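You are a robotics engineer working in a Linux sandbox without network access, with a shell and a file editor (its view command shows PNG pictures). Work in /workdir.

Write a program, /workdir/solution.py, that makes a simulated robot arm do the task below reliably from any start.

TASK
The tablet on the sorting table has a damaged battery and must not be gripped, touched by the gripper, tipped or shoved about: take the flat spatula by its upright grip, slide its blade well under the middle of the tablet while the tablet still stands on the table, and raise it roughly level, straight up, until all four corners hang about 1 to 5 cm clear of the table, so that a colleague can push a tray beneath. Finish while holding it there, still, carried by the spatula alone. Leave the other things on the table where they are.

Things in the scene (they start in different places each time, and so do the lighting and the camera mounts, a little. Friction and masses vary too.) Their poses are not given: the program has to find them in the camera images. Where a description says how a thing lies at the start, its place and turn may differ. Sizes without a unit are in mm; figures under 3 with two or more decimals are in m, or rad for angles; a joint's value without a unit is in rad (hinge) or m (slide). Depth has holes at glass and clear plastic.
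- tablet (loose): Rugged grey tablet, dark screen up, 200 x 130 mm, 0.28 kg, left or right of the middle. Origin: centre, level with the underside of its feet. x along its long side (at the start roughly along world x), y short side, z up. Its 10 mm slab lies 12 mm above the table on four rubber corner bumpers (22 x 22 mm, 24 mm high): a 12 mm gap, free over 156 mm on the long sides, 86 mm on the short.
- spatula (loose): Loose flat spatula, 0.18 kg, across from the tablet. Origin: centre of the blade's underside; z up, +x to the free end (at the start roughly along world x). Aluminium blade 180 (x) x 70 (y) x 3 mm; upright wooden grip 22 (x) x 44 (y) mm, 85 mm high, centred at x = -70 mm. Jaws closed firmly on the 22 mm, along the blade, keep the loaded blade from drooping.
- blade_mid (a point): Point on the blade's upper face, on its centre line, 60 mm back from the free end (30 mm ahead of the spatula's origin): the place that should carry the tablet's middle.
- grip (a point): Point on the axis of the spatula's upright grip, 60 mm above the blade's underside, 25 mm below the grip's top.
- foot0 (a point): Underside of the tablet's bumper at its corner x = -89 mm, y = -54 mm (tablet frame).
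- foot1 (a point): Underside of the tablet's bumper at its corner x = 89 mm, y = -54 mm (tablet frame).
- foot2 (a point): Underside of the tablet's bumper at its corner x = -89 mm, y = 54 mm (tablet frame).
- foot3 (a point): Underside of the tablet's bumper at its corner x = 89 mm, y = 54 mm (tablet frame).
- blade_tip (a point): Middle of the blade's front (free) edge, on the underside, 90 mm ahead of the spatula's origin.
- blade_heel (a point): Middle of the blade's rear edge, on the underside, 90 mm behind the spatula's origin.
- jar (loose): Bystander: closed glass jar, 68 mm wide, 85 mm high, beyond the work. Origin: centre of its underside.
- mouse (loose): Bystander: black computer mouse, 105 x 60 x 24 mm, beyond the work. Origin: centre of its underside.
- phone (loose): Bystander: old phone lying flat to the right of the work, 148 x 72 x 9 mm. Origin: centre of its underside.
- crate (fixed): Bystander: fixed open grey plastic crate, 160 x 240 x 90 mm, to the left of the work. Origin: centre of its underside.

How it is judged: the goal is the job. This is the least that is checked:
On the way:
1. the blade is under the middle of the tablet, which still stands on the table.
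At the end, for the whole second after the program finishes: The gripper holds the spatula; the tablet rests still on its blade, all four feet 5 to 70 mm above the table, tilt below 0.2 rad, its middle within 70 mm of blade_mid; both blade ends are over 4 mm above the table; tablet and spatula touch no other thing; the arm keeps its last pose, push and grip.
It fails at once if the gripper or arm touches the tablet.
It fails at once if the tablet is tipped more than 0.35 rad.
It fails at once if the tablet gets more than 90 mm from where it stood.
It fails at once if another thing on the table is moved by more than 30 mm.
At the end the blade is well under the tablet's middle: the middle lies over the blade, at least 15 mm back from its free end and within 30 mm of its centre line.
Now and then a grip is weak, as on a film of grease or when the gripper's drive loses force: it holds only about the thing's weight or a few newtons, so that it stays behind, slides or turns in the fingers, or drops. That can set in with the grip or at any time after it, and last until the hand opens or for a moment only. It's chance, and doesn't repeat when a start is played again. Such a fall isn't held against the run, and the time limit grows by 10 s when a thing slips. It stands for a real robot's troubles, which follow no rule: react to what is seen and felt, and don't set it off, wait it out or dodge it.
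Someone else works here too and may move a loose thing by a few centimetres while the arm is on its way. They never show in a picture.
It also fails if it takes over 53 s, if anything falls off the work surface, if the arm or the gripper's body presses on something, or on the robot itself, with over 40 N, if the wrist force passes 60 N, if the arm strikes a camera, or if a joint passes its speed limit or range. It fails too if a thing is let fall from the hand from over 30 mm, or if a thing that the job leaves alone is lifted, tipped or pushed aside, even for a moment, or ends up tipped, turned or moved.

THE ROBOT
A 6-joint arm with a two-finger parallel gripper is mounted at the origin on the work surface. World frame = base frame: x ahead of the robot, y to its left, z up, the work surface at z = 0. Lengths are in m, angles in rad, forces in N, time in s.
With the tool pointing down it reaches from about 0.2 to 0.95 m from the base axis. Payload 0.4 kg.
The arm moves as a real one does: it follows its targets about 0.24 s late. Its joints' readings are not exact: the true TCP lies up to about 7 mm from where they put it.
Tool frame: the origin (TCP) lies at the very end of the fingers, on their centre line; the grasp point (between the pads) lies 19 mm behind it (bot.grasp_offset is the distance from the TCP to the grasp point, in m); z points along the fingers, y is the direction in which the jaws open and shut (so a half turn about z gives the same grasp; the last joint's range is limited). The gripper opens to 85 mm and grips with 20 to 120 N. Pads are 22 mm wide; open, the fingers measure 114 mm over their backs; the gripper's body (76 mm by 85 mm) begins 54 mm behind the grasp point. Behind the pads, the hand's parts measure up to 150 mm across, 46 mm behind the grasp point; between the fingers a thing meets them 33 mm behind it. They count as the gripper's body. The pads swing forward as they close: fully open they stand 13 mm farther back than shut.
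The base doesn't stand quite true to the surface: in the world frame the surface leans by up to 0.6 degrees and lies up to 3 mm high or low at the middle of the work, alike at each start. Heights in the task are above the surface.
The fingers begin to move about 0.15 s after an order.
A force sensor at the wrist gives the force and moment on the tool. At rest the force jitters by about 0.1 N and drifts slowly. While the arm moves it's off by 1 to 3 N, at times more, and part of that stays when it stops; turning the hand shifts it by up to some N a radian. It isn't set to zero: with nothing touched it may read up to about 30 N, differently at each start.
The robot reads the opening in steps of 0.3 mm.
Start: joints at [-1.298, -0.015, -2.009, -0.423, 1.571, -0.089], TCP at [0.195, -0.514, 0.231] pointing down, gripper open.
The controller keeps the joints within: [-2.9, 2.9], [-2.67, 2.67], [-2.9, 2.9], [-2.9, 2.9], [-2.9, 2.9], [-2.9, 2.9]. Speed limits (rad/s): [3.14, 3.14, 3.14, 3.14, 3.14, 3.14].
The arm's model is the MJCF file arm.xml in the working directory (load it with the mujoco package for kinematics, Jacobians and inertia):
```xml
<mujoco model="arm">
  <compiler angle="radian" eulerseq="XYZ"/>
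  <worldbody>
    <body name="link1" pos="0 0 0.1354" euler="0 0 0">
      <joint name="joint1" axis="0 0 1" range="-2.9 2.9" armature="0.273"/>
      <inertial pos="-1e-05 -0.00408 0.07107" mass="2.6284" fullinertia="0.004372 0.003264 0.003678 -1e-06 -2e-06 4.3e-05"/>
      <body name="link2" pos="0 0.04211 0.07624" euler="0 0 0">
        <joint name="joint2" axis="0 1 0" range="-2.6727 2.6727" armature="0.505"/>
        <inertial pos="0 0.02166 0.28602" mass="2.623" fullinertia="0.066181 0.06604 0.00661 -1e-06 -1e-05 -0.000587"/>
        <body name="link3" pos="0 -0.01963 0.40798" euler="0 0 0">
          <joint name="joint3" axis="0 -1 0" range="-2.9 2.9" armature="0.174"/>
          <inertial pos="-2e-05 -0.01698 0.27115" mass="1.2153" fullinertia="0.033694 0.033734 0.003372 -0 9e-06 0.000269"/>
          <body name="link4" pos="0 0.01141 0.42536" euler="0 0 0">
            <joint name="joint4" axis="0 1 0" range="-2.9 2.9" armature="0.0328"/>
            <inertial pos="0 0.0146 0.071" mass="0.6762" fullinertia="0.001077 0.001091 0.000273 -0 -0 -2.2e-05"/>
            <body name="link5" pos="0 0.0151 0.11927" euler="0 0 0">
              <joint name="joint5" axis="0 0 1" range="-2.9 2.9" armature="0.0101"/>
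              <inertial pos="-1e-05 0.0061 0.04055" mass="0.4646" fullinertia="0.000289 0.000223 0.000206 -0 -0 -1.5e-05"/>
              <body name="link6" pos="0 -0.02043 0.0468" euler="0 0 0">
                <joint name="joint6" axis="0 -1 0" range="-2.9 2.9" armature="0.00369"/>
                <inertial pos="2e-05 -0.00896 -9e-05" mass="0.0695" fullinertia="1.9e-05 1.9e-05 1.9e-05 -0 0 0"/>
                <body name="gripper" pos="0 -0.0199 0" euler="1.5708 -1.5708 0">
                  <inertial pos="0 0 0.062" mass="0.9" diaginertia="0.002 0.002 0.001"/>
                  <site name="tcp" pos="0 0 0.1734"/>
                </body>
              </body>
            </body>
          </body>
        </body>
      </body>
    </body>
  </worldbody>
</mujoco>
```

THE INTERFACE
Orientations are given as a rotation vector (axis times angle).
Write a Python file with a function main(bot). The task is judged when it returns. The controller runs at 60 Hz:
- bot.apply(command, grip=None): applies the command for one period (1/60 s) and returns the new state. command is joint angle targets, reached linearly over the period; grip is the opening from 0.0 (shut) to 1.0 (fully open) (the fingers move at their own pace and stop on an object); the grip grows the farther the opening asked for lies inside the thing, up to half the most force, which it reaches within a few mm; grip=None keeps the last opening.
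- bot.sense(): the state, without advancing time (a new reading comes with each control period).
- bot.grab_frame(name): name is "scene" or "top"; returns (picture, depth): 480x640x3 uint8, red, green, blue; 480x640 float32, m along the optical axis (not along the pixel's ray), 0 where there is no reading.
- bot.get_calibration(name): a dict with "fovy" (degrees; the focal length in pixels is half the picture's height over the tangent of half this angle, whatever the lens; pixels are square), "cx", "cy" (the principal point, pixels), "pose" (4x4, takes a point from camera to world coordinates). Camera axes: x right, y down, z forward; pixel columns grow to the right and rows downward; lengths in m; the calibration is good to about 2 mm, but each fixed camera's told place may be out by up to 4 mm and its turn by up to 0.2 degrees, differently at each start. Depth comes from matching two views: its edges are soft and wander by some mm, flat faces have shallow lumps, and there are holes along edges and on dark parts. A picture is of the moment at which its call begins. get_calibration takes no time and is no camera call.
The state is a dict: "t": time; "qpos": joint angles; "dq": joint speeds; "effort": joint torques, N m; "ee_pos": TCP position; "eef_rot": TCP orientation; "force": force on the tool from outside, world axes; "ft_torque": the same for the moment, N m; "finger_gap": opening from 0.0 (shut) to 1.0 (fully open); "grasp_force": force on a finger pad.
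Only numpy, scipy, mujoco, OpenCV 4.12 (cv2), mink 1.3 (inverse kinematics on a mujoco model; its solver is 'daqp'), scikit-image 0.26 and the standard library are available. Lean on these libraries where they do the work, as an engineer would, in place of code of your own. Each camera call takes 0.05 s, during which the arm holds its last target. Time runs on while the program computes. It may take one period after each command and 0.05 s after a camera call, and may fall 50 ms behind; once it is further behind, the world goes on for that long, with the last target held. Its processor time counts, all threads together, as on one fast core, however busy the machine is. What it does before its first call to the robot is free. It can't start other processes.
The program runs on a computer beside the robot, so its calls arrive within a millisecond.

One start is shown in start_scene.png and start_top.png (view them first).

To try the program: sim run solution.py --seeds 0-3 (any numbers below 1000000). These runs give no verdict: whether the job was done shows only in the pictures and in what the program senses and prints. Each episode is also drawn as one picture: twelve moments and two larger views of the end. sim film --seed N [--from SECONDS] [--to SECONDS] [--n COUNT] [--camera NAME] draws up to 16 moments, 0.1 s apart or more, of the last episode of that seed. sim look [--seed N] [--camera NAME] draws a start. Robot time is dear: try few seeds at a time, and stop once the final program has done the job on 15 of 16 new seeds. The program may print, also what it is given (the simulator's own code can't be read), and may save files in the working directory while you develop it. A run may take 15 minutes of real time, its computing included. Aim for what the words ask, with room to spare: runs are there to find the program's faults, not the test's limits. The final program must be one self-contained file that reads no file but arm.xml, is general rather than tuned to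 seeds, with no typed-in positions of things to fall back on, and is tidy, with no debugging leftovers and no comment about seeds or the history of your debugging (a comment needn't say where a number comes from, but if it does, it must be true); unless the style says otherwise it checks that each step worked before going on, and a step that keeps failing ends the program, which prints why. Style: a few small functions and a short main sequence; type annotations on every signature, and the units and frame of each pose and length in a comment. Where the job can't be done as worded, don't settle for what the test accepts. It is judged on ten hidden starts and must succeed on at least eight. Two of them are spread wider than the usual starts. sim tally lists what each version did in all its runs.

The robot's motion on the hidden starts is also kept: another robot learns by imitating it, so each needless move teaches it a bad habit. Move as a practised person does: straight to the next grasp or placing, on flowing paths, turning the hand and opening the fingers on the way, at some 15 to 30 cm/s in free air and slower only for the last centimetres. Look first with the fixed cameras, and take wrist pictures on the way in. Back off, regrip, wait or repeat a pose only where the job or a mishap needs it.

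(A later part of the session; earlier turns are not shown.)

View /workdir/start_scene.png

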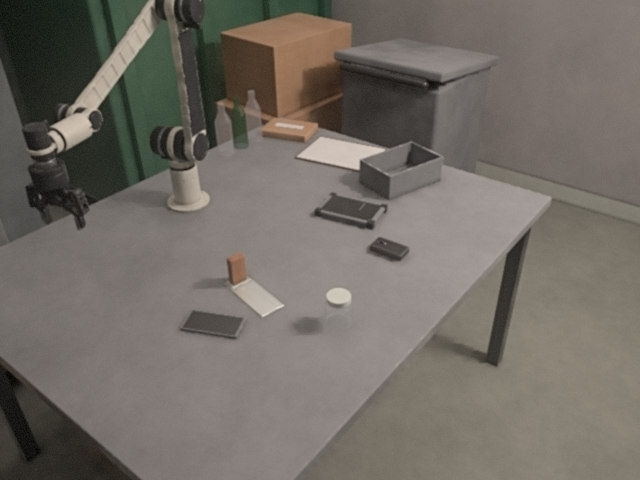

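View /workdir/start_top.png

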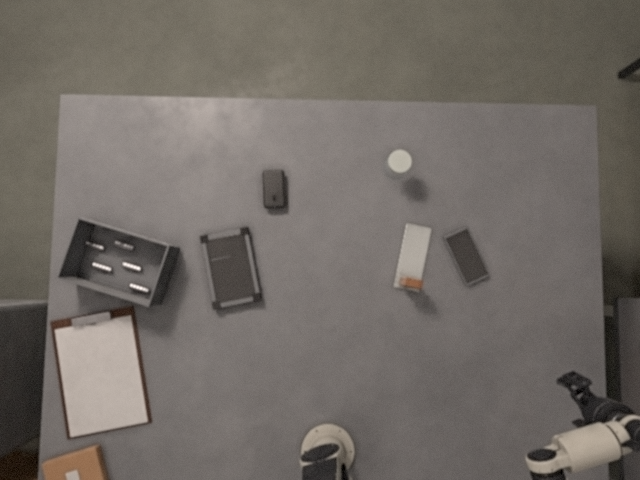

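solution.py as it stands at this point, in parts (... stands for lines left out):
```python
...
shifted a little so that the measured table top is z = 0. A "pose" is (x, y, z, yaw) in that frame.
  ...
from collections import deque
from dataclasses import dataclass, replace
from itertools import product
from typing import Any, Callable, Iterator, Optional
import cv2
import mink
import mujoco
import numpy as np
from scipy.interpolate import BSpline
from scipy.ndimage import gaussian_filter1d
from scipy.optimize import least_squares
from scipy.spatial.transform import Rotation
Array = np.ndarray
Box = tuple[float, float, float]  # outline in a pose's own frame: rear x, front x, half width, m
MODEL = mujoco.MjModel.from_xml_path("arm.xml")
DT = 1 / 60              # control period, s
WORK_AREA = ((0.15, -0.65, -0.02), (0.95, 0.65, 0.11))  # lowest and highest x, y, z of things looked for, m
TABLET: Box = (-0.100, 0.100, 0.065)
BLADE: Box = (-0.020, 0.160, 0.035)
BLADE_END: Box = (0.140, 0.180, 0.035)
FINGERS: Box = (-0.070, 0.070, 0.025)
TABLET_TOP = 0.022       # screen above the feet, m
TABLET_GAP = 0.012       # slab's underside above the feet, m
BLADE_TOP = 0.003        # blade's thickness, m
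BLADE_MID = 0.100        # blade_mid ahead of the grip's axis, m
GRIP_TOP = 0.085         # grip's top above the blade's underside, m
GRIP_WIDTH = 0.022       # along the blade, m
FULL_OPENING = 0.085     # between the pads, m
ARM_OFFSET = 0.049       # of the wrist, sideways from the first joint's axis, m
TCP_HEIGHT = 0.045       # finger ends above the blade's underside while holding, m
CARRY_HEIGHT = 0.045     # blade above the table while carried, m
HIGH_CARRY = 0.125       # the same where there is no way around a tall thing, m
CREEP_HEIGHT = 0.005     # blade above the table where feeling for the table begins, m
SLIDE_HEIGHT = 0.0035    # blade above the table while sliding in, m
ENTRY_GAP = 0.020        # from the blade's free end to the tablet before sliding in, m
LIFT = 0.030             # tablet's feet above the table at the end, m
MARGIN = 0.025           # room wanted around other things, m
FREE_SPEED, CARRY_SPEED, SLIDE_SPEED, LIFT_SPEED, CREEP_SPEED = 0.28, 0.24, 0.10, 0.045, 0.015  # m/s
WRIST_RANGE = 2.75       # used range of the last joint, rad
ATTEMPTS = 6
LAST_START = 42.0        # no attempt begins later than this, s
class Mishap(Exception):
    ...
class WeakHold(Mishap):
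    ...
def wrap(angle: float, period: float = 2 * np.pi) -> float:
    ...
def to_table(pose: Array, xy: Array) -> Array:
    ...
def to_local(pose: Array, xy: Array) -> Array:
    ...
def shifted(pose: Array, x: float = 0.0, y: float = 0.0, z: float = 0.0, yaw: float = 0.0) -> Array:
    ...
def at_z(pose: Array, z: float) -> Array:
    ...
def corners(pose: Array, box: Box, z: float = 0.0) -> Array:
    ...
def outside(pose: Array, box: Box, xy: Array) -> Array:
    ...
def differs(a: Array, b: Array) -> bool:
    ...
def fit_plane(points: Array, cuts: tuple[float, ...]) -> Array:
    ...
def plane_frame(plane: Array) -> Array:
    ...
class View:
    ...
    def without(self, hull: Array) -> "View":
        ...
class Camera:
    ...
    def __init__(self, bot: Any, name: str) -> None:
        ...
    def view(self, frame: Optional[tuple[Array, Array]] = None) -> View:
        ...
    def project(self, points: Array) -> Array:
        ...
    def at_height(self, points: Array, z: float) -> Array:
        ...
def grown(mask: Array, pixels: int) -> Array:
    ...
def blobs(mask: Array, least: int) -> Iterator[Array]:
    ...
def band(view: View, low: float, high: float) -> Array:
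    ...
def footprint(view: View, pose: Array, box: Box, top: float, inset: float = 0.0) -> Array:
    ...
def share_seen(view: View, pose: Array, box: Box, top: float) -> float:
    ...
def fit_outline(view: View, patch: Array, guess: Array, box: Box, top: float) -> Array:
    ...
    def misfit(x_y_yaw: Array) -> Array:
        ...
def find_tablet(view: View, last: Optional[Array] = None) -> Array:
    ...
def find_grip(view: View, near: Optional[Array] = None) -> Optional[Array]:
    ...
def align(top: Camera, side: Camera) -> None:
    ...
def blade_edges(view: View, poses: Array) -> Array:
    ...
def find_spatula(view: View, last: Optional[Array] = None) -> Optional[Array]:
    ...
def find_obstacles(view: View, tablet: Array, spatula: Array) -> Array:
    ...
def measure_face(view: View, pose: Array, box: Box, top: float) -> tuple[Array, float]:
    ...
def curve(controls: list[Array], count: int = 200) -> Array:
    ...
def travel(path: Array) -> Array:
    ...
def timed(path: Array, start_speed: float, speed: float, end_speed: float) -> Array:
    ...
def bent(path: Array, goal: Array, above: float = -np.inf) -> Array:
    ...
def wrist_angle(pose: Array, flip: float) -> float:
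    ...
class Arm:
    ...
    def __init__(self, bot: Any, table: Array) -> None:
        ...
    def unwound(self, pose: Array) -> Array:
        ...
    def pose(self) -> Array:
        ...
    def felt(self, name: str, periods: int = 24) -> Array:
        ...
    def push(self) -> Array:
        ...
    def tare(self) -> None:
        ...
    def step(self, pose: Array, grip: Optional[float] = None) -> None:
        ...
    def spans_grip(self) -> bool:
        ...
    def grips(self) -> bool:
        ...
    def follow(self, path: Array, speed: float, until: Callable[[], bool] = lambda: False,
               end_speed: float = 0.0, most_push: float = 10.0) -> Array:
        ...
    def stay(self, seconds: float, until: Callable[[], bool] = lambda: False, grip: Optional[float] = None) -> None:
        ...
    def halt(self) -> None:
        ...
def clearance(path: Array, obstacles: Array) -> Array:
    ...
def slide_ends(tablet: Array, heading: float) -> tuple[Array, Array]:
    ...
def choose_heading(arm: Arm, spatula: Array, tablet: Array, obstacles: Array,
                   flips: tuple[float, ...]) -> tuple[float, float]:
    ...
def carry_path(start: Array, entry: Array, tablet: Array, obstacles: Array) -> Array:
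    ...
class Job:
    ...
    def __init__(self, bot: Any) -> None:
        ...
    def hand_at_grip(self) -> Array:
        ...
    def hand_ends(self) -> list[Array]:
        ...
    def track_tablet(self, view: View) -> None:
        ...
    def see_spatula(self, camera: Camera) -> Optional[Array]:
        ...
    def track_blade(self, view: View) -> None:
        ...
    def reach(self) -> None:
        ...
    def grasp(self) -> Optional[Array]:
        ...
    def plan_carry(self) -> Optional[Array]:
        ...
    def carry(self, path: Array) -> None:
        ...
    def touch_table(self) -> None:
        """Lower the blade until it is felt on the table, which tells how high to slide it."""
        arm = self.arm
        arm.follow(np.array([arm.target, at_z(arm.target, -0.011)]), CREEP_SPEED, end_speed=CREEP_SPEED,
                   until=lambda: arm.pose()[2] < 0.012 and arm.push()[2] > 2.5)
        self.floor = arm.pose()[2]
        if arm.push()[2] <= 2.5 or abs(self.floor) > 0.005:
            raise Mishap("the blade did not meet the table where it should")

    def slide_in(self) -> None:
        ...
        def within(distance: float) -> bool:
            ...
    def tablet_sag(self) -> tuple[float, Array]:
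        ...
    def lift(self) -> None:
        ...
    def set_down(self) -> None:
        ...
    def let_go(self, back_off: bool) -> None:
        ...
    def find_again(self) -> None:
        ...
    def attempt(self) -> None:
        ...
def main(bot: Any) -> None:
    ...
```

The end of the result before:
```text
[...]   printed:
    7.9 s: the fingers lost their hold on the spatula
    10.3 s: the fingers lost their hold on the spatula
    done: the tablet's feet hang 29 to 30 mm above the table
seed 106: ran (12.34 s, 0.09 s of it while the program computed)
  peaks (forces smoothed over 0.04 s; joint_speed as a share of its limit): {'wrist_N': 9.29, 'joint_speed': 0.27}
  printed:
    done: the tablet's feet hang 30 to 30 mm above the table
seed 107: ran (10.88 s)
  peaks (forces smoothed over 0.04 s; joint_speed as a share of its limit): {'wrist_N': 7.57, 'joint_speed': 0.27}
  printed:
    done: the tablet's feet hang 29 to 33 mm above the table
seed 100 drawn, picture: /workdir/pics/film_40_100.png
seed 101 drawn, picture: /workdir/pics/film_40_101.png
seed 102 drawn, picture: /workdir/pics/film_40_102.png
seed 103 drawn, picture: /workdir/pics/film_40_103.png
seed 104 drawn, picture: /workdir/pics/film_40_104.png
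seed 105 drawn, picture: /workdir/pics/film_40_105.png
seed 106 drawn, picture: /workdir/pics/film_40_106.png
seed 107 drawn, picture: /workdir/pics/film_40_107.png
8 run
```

```bash
cd /workdir; python3 - <<'E'
import pickle,numpy as np,glob
for f in sorted(glob.glob('data/r*.pkl')):
    L=pickle.load(open(f,'rb'))['log']; F=np.array([s['force'] for s in L]); M=np.array([s['ft_torque'] for s in L]); z=np.array([s['ee_pos'][2] for s in L]); gf=np.array([s['grasp_force'] for s in L])
    P=np.array([np.median(F[max(i-2,0):i+1],0)-np.median(F[max(i-23,0):i+1],0) for i in range(len(L))])
    i0=np.argmax(gf>30); hi=i0+np.argmax(z[i0:]>z[i0]+.04); lo=hi+np.argmax(z[hi:]<z[i0]+.012); c=lo+np.argmax(P[lo:,2]>2.5)
    print(f[6:-4],'reach push max %.1f'%np.linalg.norm(P[:i0-15],axis=1).max(),'pre-contact max %.1f'%P[lo:max(c-8,lo+1),2].max(),'peak after %.1f'%P[c:c+15,2].max(),'dM %.2f'%np.linalg.norm(M[c:c+15]-M[lo],axis=1).max())
E
```

View /workdir/pics/film_40_105.png

```text
1.200857 reach push max 2.6 pre-contact max 0.1 peak after 4.8 dM 0.25
1.2009 reach push max 2.6 pre-contact max 0.7 peak after 10.4 dM 0.37
1.2071 reach push max 5.1 pre-contact max 0.7 peak after 3.5 dM 0.15
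1.213215 reach push max 3.4 pre-contact max 2.4 peak after 8.0 dM 0.54
1.214955 reach push max 3.5 pre-contact max 1.1 peak after 7.3 dM 0.63
1.2150 reach push max 3.5 pre-contact max 0.2 peak after 7.9 dM 0.62
1.2157 reach push max 3.0 pre-contact max 1.4 peak after 4.9 dM 0.28
1.216567 reach push max 3.7 pre-contact max 1.9 peak after 9.8 dM 0.94
1.2177 reach push max 3.1 pre-contact max 1.6 peak after 9.8 dM 0.22
1.219922 reach push max 2.4 pre-contact max 0.5 peak after 11.3 dM 0.50
1.2236 reach push max 3.8 pre-contact max 0.8 peak after 6.7 dM 0.60
1.224510 reach push max 3.6 pre-contact max 0.8 peak after 5.9 dM 0.21
1.2267 reach push max 3.5 pre-contact max 0.9 peak after 9.5 dM 0.41
1.2273 reach push max 3.5 pre-contact max 0.5 peak after 12.6 dM 0.82
1.227376 reach push max 2.9 pre-contact max 0.2 peak after 4.9 dM 0.21
1.2278 reach push max 3.1 pre-contact max 0.4 peak after 5.7 dM 0.34
1.227808 reach push max 3.0 pre-contact max 1.0 peak after 5.5 dM 0.18
1.2279 reach push max 3.5 pre-contact max 0.3 peak after 10.9 dM 0.82
1.228458 reach push max 3.2 pre-contact max 0.6 peak after 12.8 dM 1.08
1.2333 reach push max 2.4 pre-contact max 1.6 peak after 10.6 dM 0.81
```

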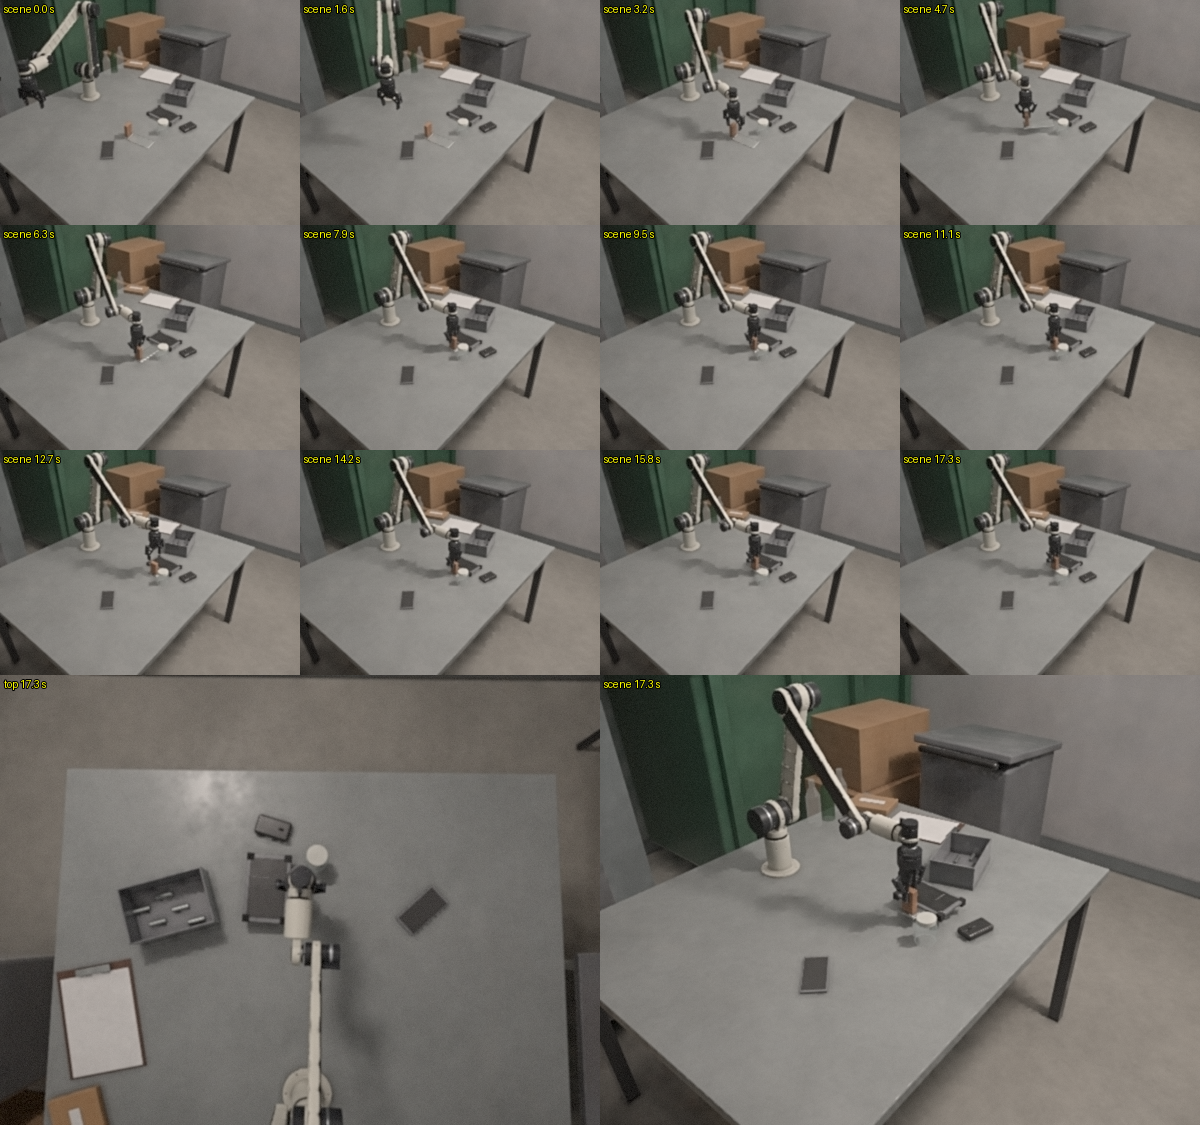

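```bash
cd /workdir; python3 - <<'E'
s=open('solution.py').read()
a='until=lambda: arm.pose()[2] < 0.012 and arm.push()[2] > 2.5)'
assert a in s
s=s.replace(a,'until=lambda: arm.push()[2] > (2.5 if arm.pose()[2] < CREEP_HEIGHT else 4.0))')
open('solution.py','w').write(s)
E
tail -32 solution.py; sim run solution.py --seeds 200-207 | grep -v drawn
```

```bash
cd /workdir; sim run solution.py --seeds 208-215 | grep -v drawn; ls pics | grep _2[01][0-9]
```

```text
            raise Mishap("the spatula is not to be seen standing on its blade")
        self.spatula = seen

    def attempt(self) -> None:
        """The whole job, from wherever the spatula lies now."""
        self.reach()
        path = self.grasp()
        if path is not None:
            self.carry(path)
            self.touch_table()
        self.slide_in()
        self.lift()


def main(bot: Any) -> None:
    """Do the job. After a mishap take the spatula anew: on the spot if the fingers are still around its grip."""
    try:
        job, on_the_spot = Job(bot), False
        for attempt in range(1, ATTEMPTS + 1):
            try:
                return job.attempt()
            except Mishap as mishap:
                print(f"{bot.sense()['t']:.1f} s: {mishap}")
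                job.set_down()
                on_the_spot = isinstance(mishap, WeakHold) and job.arm.spans_grip() and not on_the_spot
                job.let_go(back_off=not on_the_spot)
                if attempt == ATTEMPTS or bot.sense()["t"] > LAST_START:
                    raise
                if not on_the_spot:
                    job.find_again()
    except Mishap as mishap:
        print(f"giving up: {mishap}")
seed 200: ran (10.77 s, 0.07 s of it while the program computed)
  peaks (forces smoothed over 0.04 s; joint_speed as a share of its limit): {'wrist_N': 6.06, 'joint_speed': 0.52}
  printed:
    done: the tablet's feet hang 29 to 31 mm above the table
seed 201: ran (10.66 s, 0.06 s of it while the program computed)
  peaks (forces smoothed over 0.04 s; joint_speed as a share of its limit): {'wrist_N': 8.22, 'joint_speed': 0.51}
  printed:
    done: the tablet's feet hang 30 to 32 mm above the table
seed 202: ran (10.54 s, 0.06 s of it while the program computed)
  peaks (forces smoothed over 0.04 s; joint_speed as a share of its limit): {'wrist_N': 9.99, 'joint_speed': 0.25}
  printed:
    done: the tablet's feet hang 30 to 30 mm above the table
seed 203: ran (11.15 s, 0.07 s of it while the program computed)
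  peaks (forces smoothed over 0.04 s; joint_speed as a share of its limit): {'wrist_N': 10.39, 'joint_speed': 0.48}; upsets: ['spatula was moved 23 mm at 2.3 s']
  printed:
    done: the tablet's feet hang 29 to 31 mm above the table
seed 204: ran (10.72 s, 0.09 s of it while the program computed)
  peaks (forces smoothed over 0.04 s; joint_speed as a share of its limit): {'wrist_N': 9.06, 'joint_speed': 0.33}
  printed:
    done: the tablet's feet hang 28 to 32 mm above the table
seed 205: ran (11.02 s, 0.06 s of it while the program computed)
  peaks (forces smoothed over 0.04 s; joint_speed as a share of its limit): {'wrist_N': 5.48, 'joint_speed': 0.58}; upsets: ['spatula was moved 21 mm at 1.6 s']
  printed:
    done: the tablet's feet hang 30 to 32 mm above the table
seed 206: ran (10.83 s, 0.07 s of it while the program computed)
  peaks (forces smoothed over 0.04 s; joint_speed as a share of its limit): {'wrist_N': 9.5, 'joint_speed': 0.22}; upsets: ['spatula was moved 22 mm at 2.2 s']
  printed:
    done: the tablet's feet hang 29 to 31 mm above the table
seed 207: ran (11.51 s, 0.06 s of it while the program computed)
  peaks (forces smoothed over 0.04 s; joint_speed as a share of its limit): {'wrist_N': 4.71, 'joint_speed': 0.56}; upsets: ['spatula was moved 16 mm at 1.8 s']
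  printed:
    done: the tablet's feet hang 29 to 34 mm above the table
8 run
```

```text
seed 208: ran (11.1 s, 0.05 s of it while the program computed)
  peaks (forces smoothed over 0.04 s; joint_speed as a share of its limit): {'wrist_N': 5.79, 'joint_speed': 0.48}
  printed:
    done: the tablet's feet hang 30 to 33 mm above the table
seed 209: ran (12.29 s, 0.06 s of it while the program computed)
  peaks (forces smoothed over 0.04 s; joint_speed as a share of its limit): {'wrist_N': 5.98, 'joint_speed': 0.44}
  printed:
    done: the tablet's feet hang 30 to 32 mm above the table
seed 210: ran (12.39 s, 0.07 s of it while the program computed)
  peaks (forces smoothed over 0.04 s; joint_speed as a share of its limit): {'wrist_N': 6.03, 'joint_speed': 0.48}; upsets: ['spatula was moved 23 mm at 3.1 s']
  printed:
    done: the tablet's feet hang 30 to 32 mm above the table
seed 211: ran (10.76 s, 0.07 s of it while the program computed)
  peaks (forces smoothed over 0.04 s; joint_speed as a share of its limit): {'wrist_N': 7.25, 'joint_speed': 0.46}; upsets: ['spatula was moved 22 mm at 2.0 s']
  printed:
    done: the tablet's feet hang 30 to 31 mm above the table
seed 212: ran (12.05 s)
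  peaks (forces smoothed over 0.04 s; joint_speed as a share of its limit): {'wrist_N': 6.29, 'joint_speed': 0.52}
  printed:
    done: the tablet's feet hang 30 to 31 mm above the table
seed 213: ran (12.82 s, 0.08 s of it while the program computed)
  peaks (forces smoothed over 0.04 s; joint_speed as a share of its limit): {'wrist_N': 6.06, 'joint_speed': 0.26}
  printed:
    done: the tablet's feet hang 29 to 31 mm above the table
seed 214: ran (11.2 s)
  peaks (forces smoothed over 0.04 s; joint_speed as a share of its limit): {'wrist_N': 5.1, 'joint_speed': 0.53}; upsets: ['spatula was moved 24 mm at 1.8 s']
  printed:
    done: the tablet's feet hang 30 to 32 mm above the table
seed 215: ran (10.72 s, 0.07 s of it while the program computed)
  peaks (forces smoothed over 0.04 s; joint_speed as a share of its limit): {'wrist_N': 6.03, 'joint_speed': 0.35}; upsets: ['spatula was moved 25 mm at 1.4 s']
  printed:
    done: the tablet's feet hang 30 to 32 mm above the table
8 run
film_48_200.png
film_48_201.png
film_48_202.png
film_48_203.png
film_48_204.png
film_48_205.png
film_48_206.png
film_48_207.png
film_56_208.png
film_56_209.png
film_56_210.png
film_56_211.png
film_56_212.png
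film_56_213.png
film_56_214.png
film_56_215.png
```

```bash
cd /workdir; python3 - <<'E'
import cv2,glob,numpy as np
fs=sorted(glob.glob('pics/film_*_2[01][0-9].png'),key=lambda f:f[-7:]); T=[]
for f in fs:
    im=cv2.imread(f); a=cv2.resize(im[:225,:300],(600,450))[130:350,160:500]; b=im[675:,600:][130:350,160:500]; c=im[675:,:600][100:320,130:470]
    t=np.hstack([a,b,c]); cv2.putText(t,f[-7:-4],(4,16),0,.6,(0,255,255),2); T.append(t)
cv2.imwrite('v.png',np.vstack([np.hstack(T[i:i+2]) for i in range(0,16,2)]))
E
sim tally | tail -15; mkdir -p dev; mv data *.png dev/ ; mv dev/start_*.png dev/v.png .; for f in *.py; do [ $f != solution.py ] && mv $f dev/; done; rm -rf __pycache__; ls; wc -l solution.py
```

View /workdir/v.png

```text
versions 1-5: 21 runs
version 6, fb.py: 1 runs, on seeds 13; peak wrist force 12 N, highest fall 0 mm, largest shift of a thing to be left alone 0 mm
version 7, fc.py: 1 runs, on seeds 14; peak wrist force 11 N, highest fall 13 mm, largest shift of a thing to be left alone 0 mm
version 8, fd.py: 1 runs, on seeds 15; peak wrist force 8 N, highest fall 0 mm, largest shift of a thing to be left alone 0 mm
version 9, fb.py: 1 runs, on seeds 16; peak wrist force 7 N, highest fall 7 mm, largest shift of a thing to be left alone 0 mm
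version 10, fd.py: 1 runs, on seeds 17; peak wrist force 21 N, highest fall 23 mm, largest shift of a thing to be left alone 0 mm
version 11, fb.py: 1 runs, on seeds 16; peak wrist force 6 N, highest fall 6 mm, largest shift of a thing to be left alone 0 mm
version 12, fd.py: 1 runs, on seeds 17; peak wrist force 6 N, highest fall 18 mm, largest shift of a thing to be left alone 2 mm
version 13, fs.py: 1 runs, on seeds 4; peak wrist force 6 N, highest fall 0 mm, largest shift of a thing to be left alone 0 mm
version 14, fo.py: 1 runs, on seeds 0; peak wrist force 5 N, highest fall 0 mm, largest shift of a thing to be left alone 0 mm
version 15, fo.py: 2 runs, on seeds 5,15; peak wrist force 7 N, highest fall 0 mm, largest shift of a thing to be left alone 0 mm
version 16, solution.py: 8 runs, on seeds 100-107; peak wrist force 11 N, highest fall 0 mm, largest shift of a thing to be left alone 0 mm
version 17, solution.py as it stands: 16 runs, on seeds 200-215; peak wrist force 10 N, highest fall 0 mm, largest shift of a thing to be left alone 0 mm
arm.xml
dev
pics
solution.py
start_scene.png
start_top.png
v.png
728 solution.py
```

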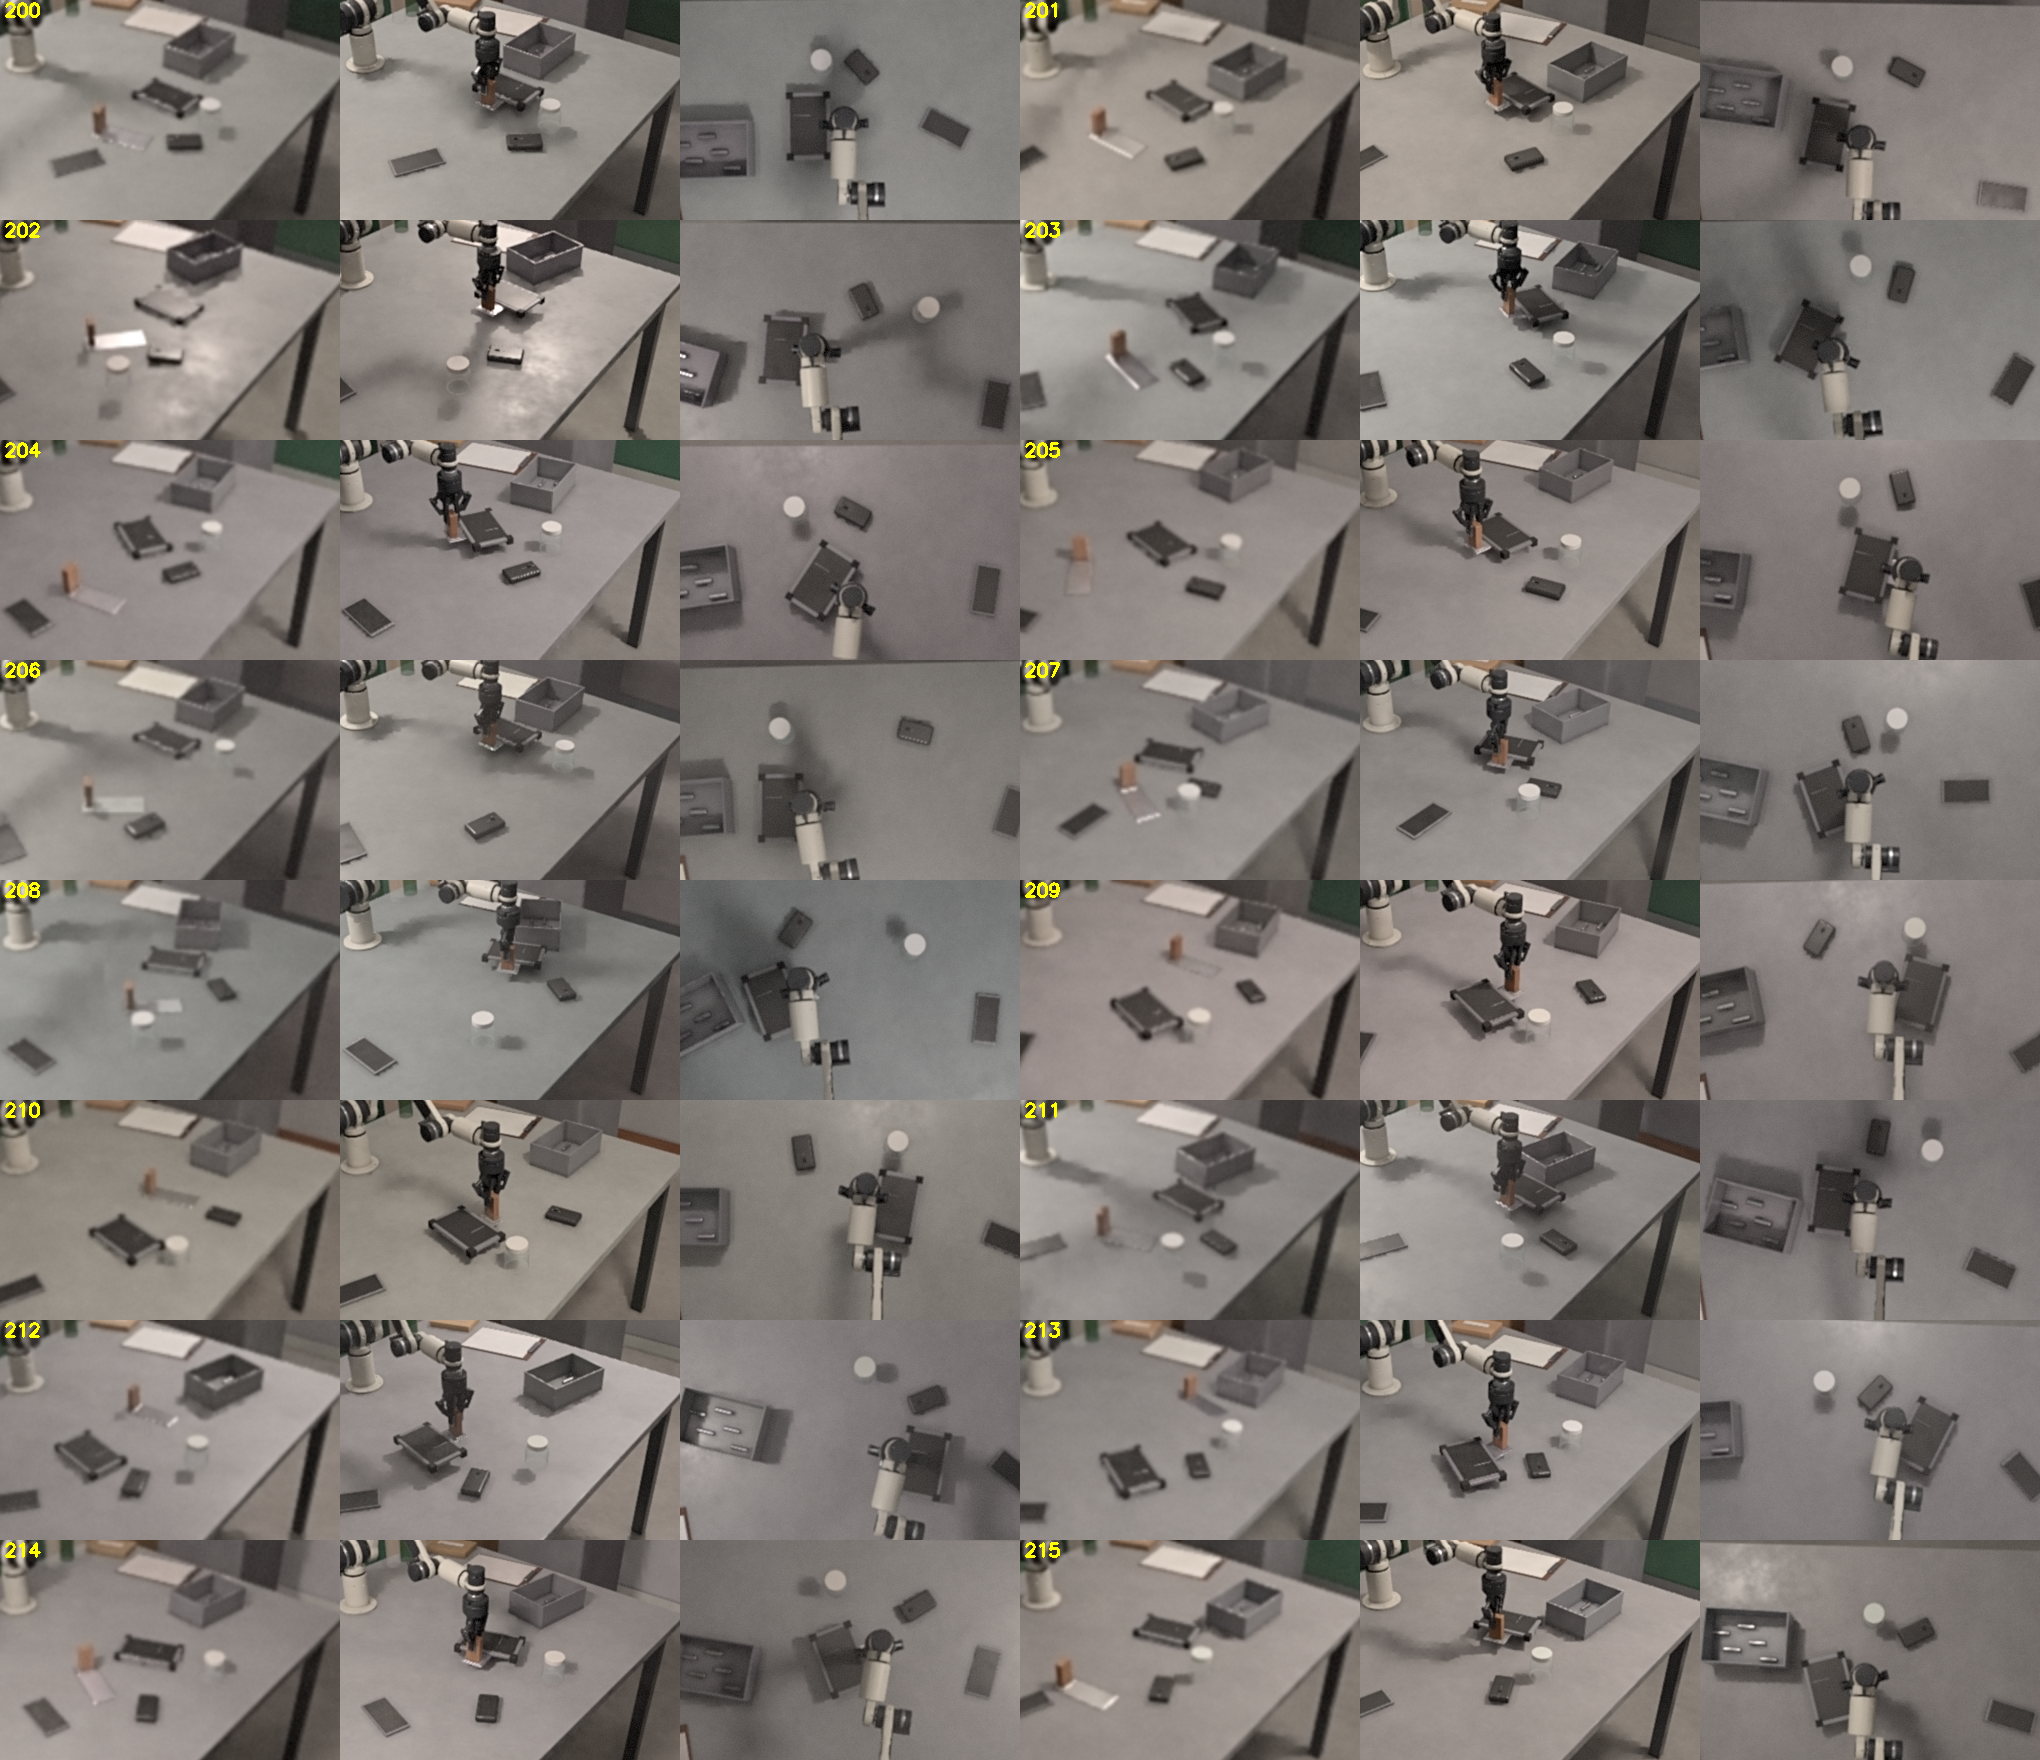

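```bash
cd /workdir; mv v.png dev/; sim film --seed 17 --from 3.5 --to 13.5 --n 16 --camera top; cd dev; python3 - <<'E'
import pickle,cv2,numpy as np
d=pickle.load(open('data/r1.213215.pkl','rb')); F=[f for f in d['frames'] if f[0]=='top']
ims=[]
for n,st,(im,_) in F[:8]:
    t=cv2.resize(im[100:340,280:560,::-1],None,fx=1.6,fy=1.6); cv2.putText(t,'%.1f'%st['t'],(4,18),0,.6,(0,255,255),2); ims.append(t)
cv2.imwrite('v.png',np.vstack([np.hstack(ims[:4]),np.hstack(ims[4:])]))
ims=[]
for n,st,(im,_) in [f for f in d['frames'] if f[0]=='scene']:
    t=cv2.resize(im[200:380,130:400,::-1],None,fx=1.6,fy=1.6); cv2.putText(t,'%.1f'%st['t'],(4,18),0,.6,(0,255,255),2); ims.append(t)
cv2.imwrite('v2.png',np.hstack([ims[0]]+ims[3:]))
E
```

View /workdir/dev/v.png

View /workdir/dev/v2.png

```text
picture: /workdir/pics/part_3_17.png
```

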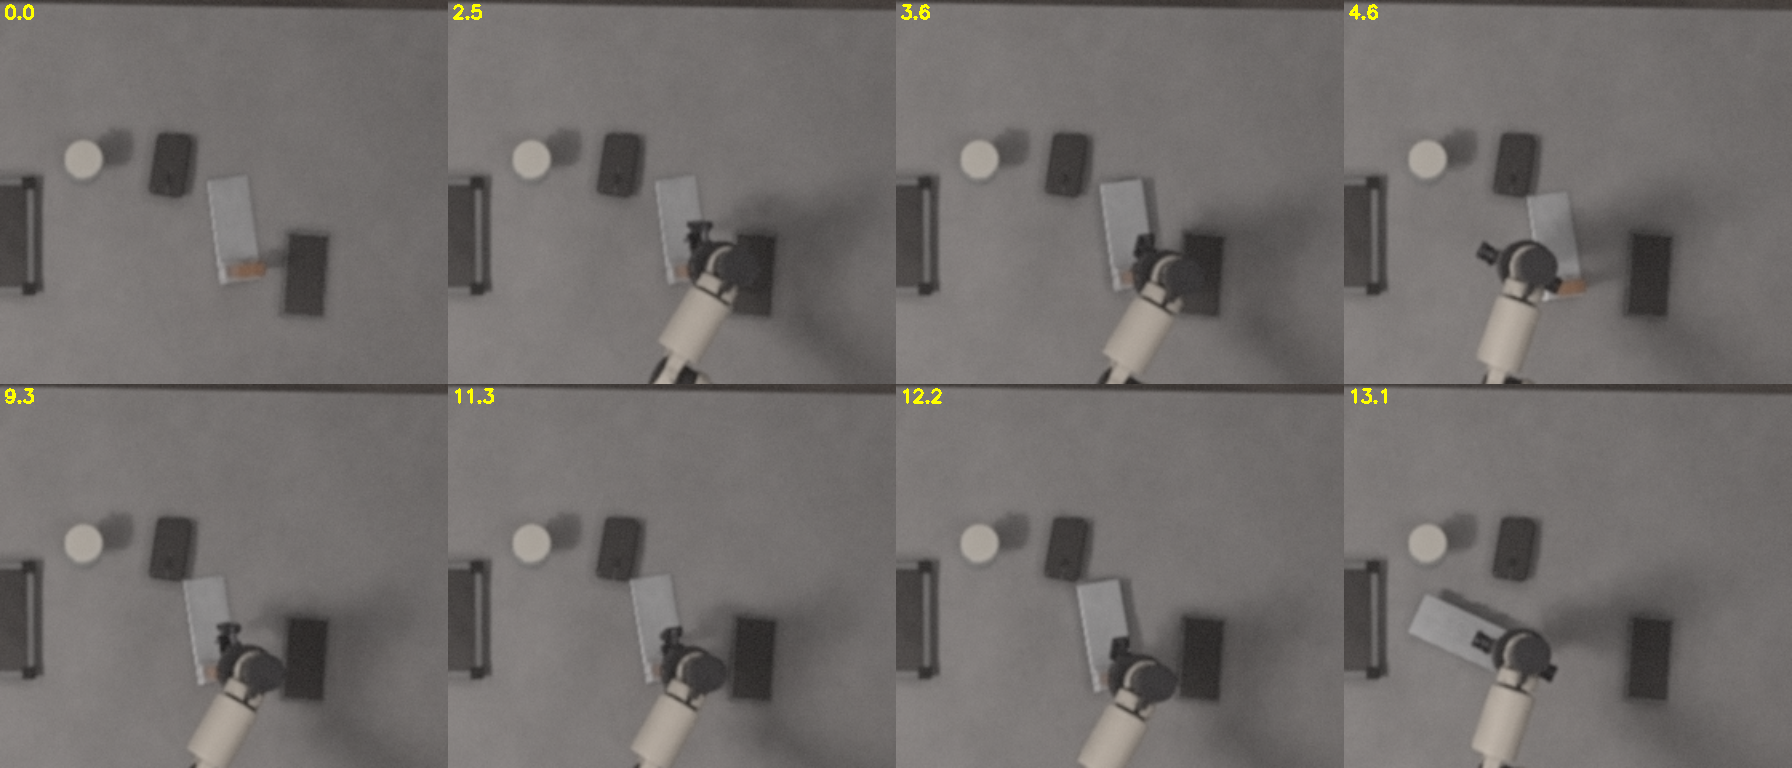

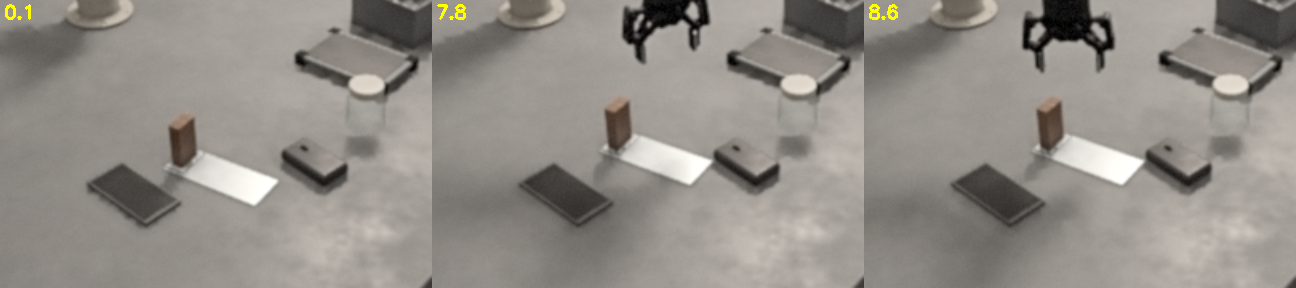

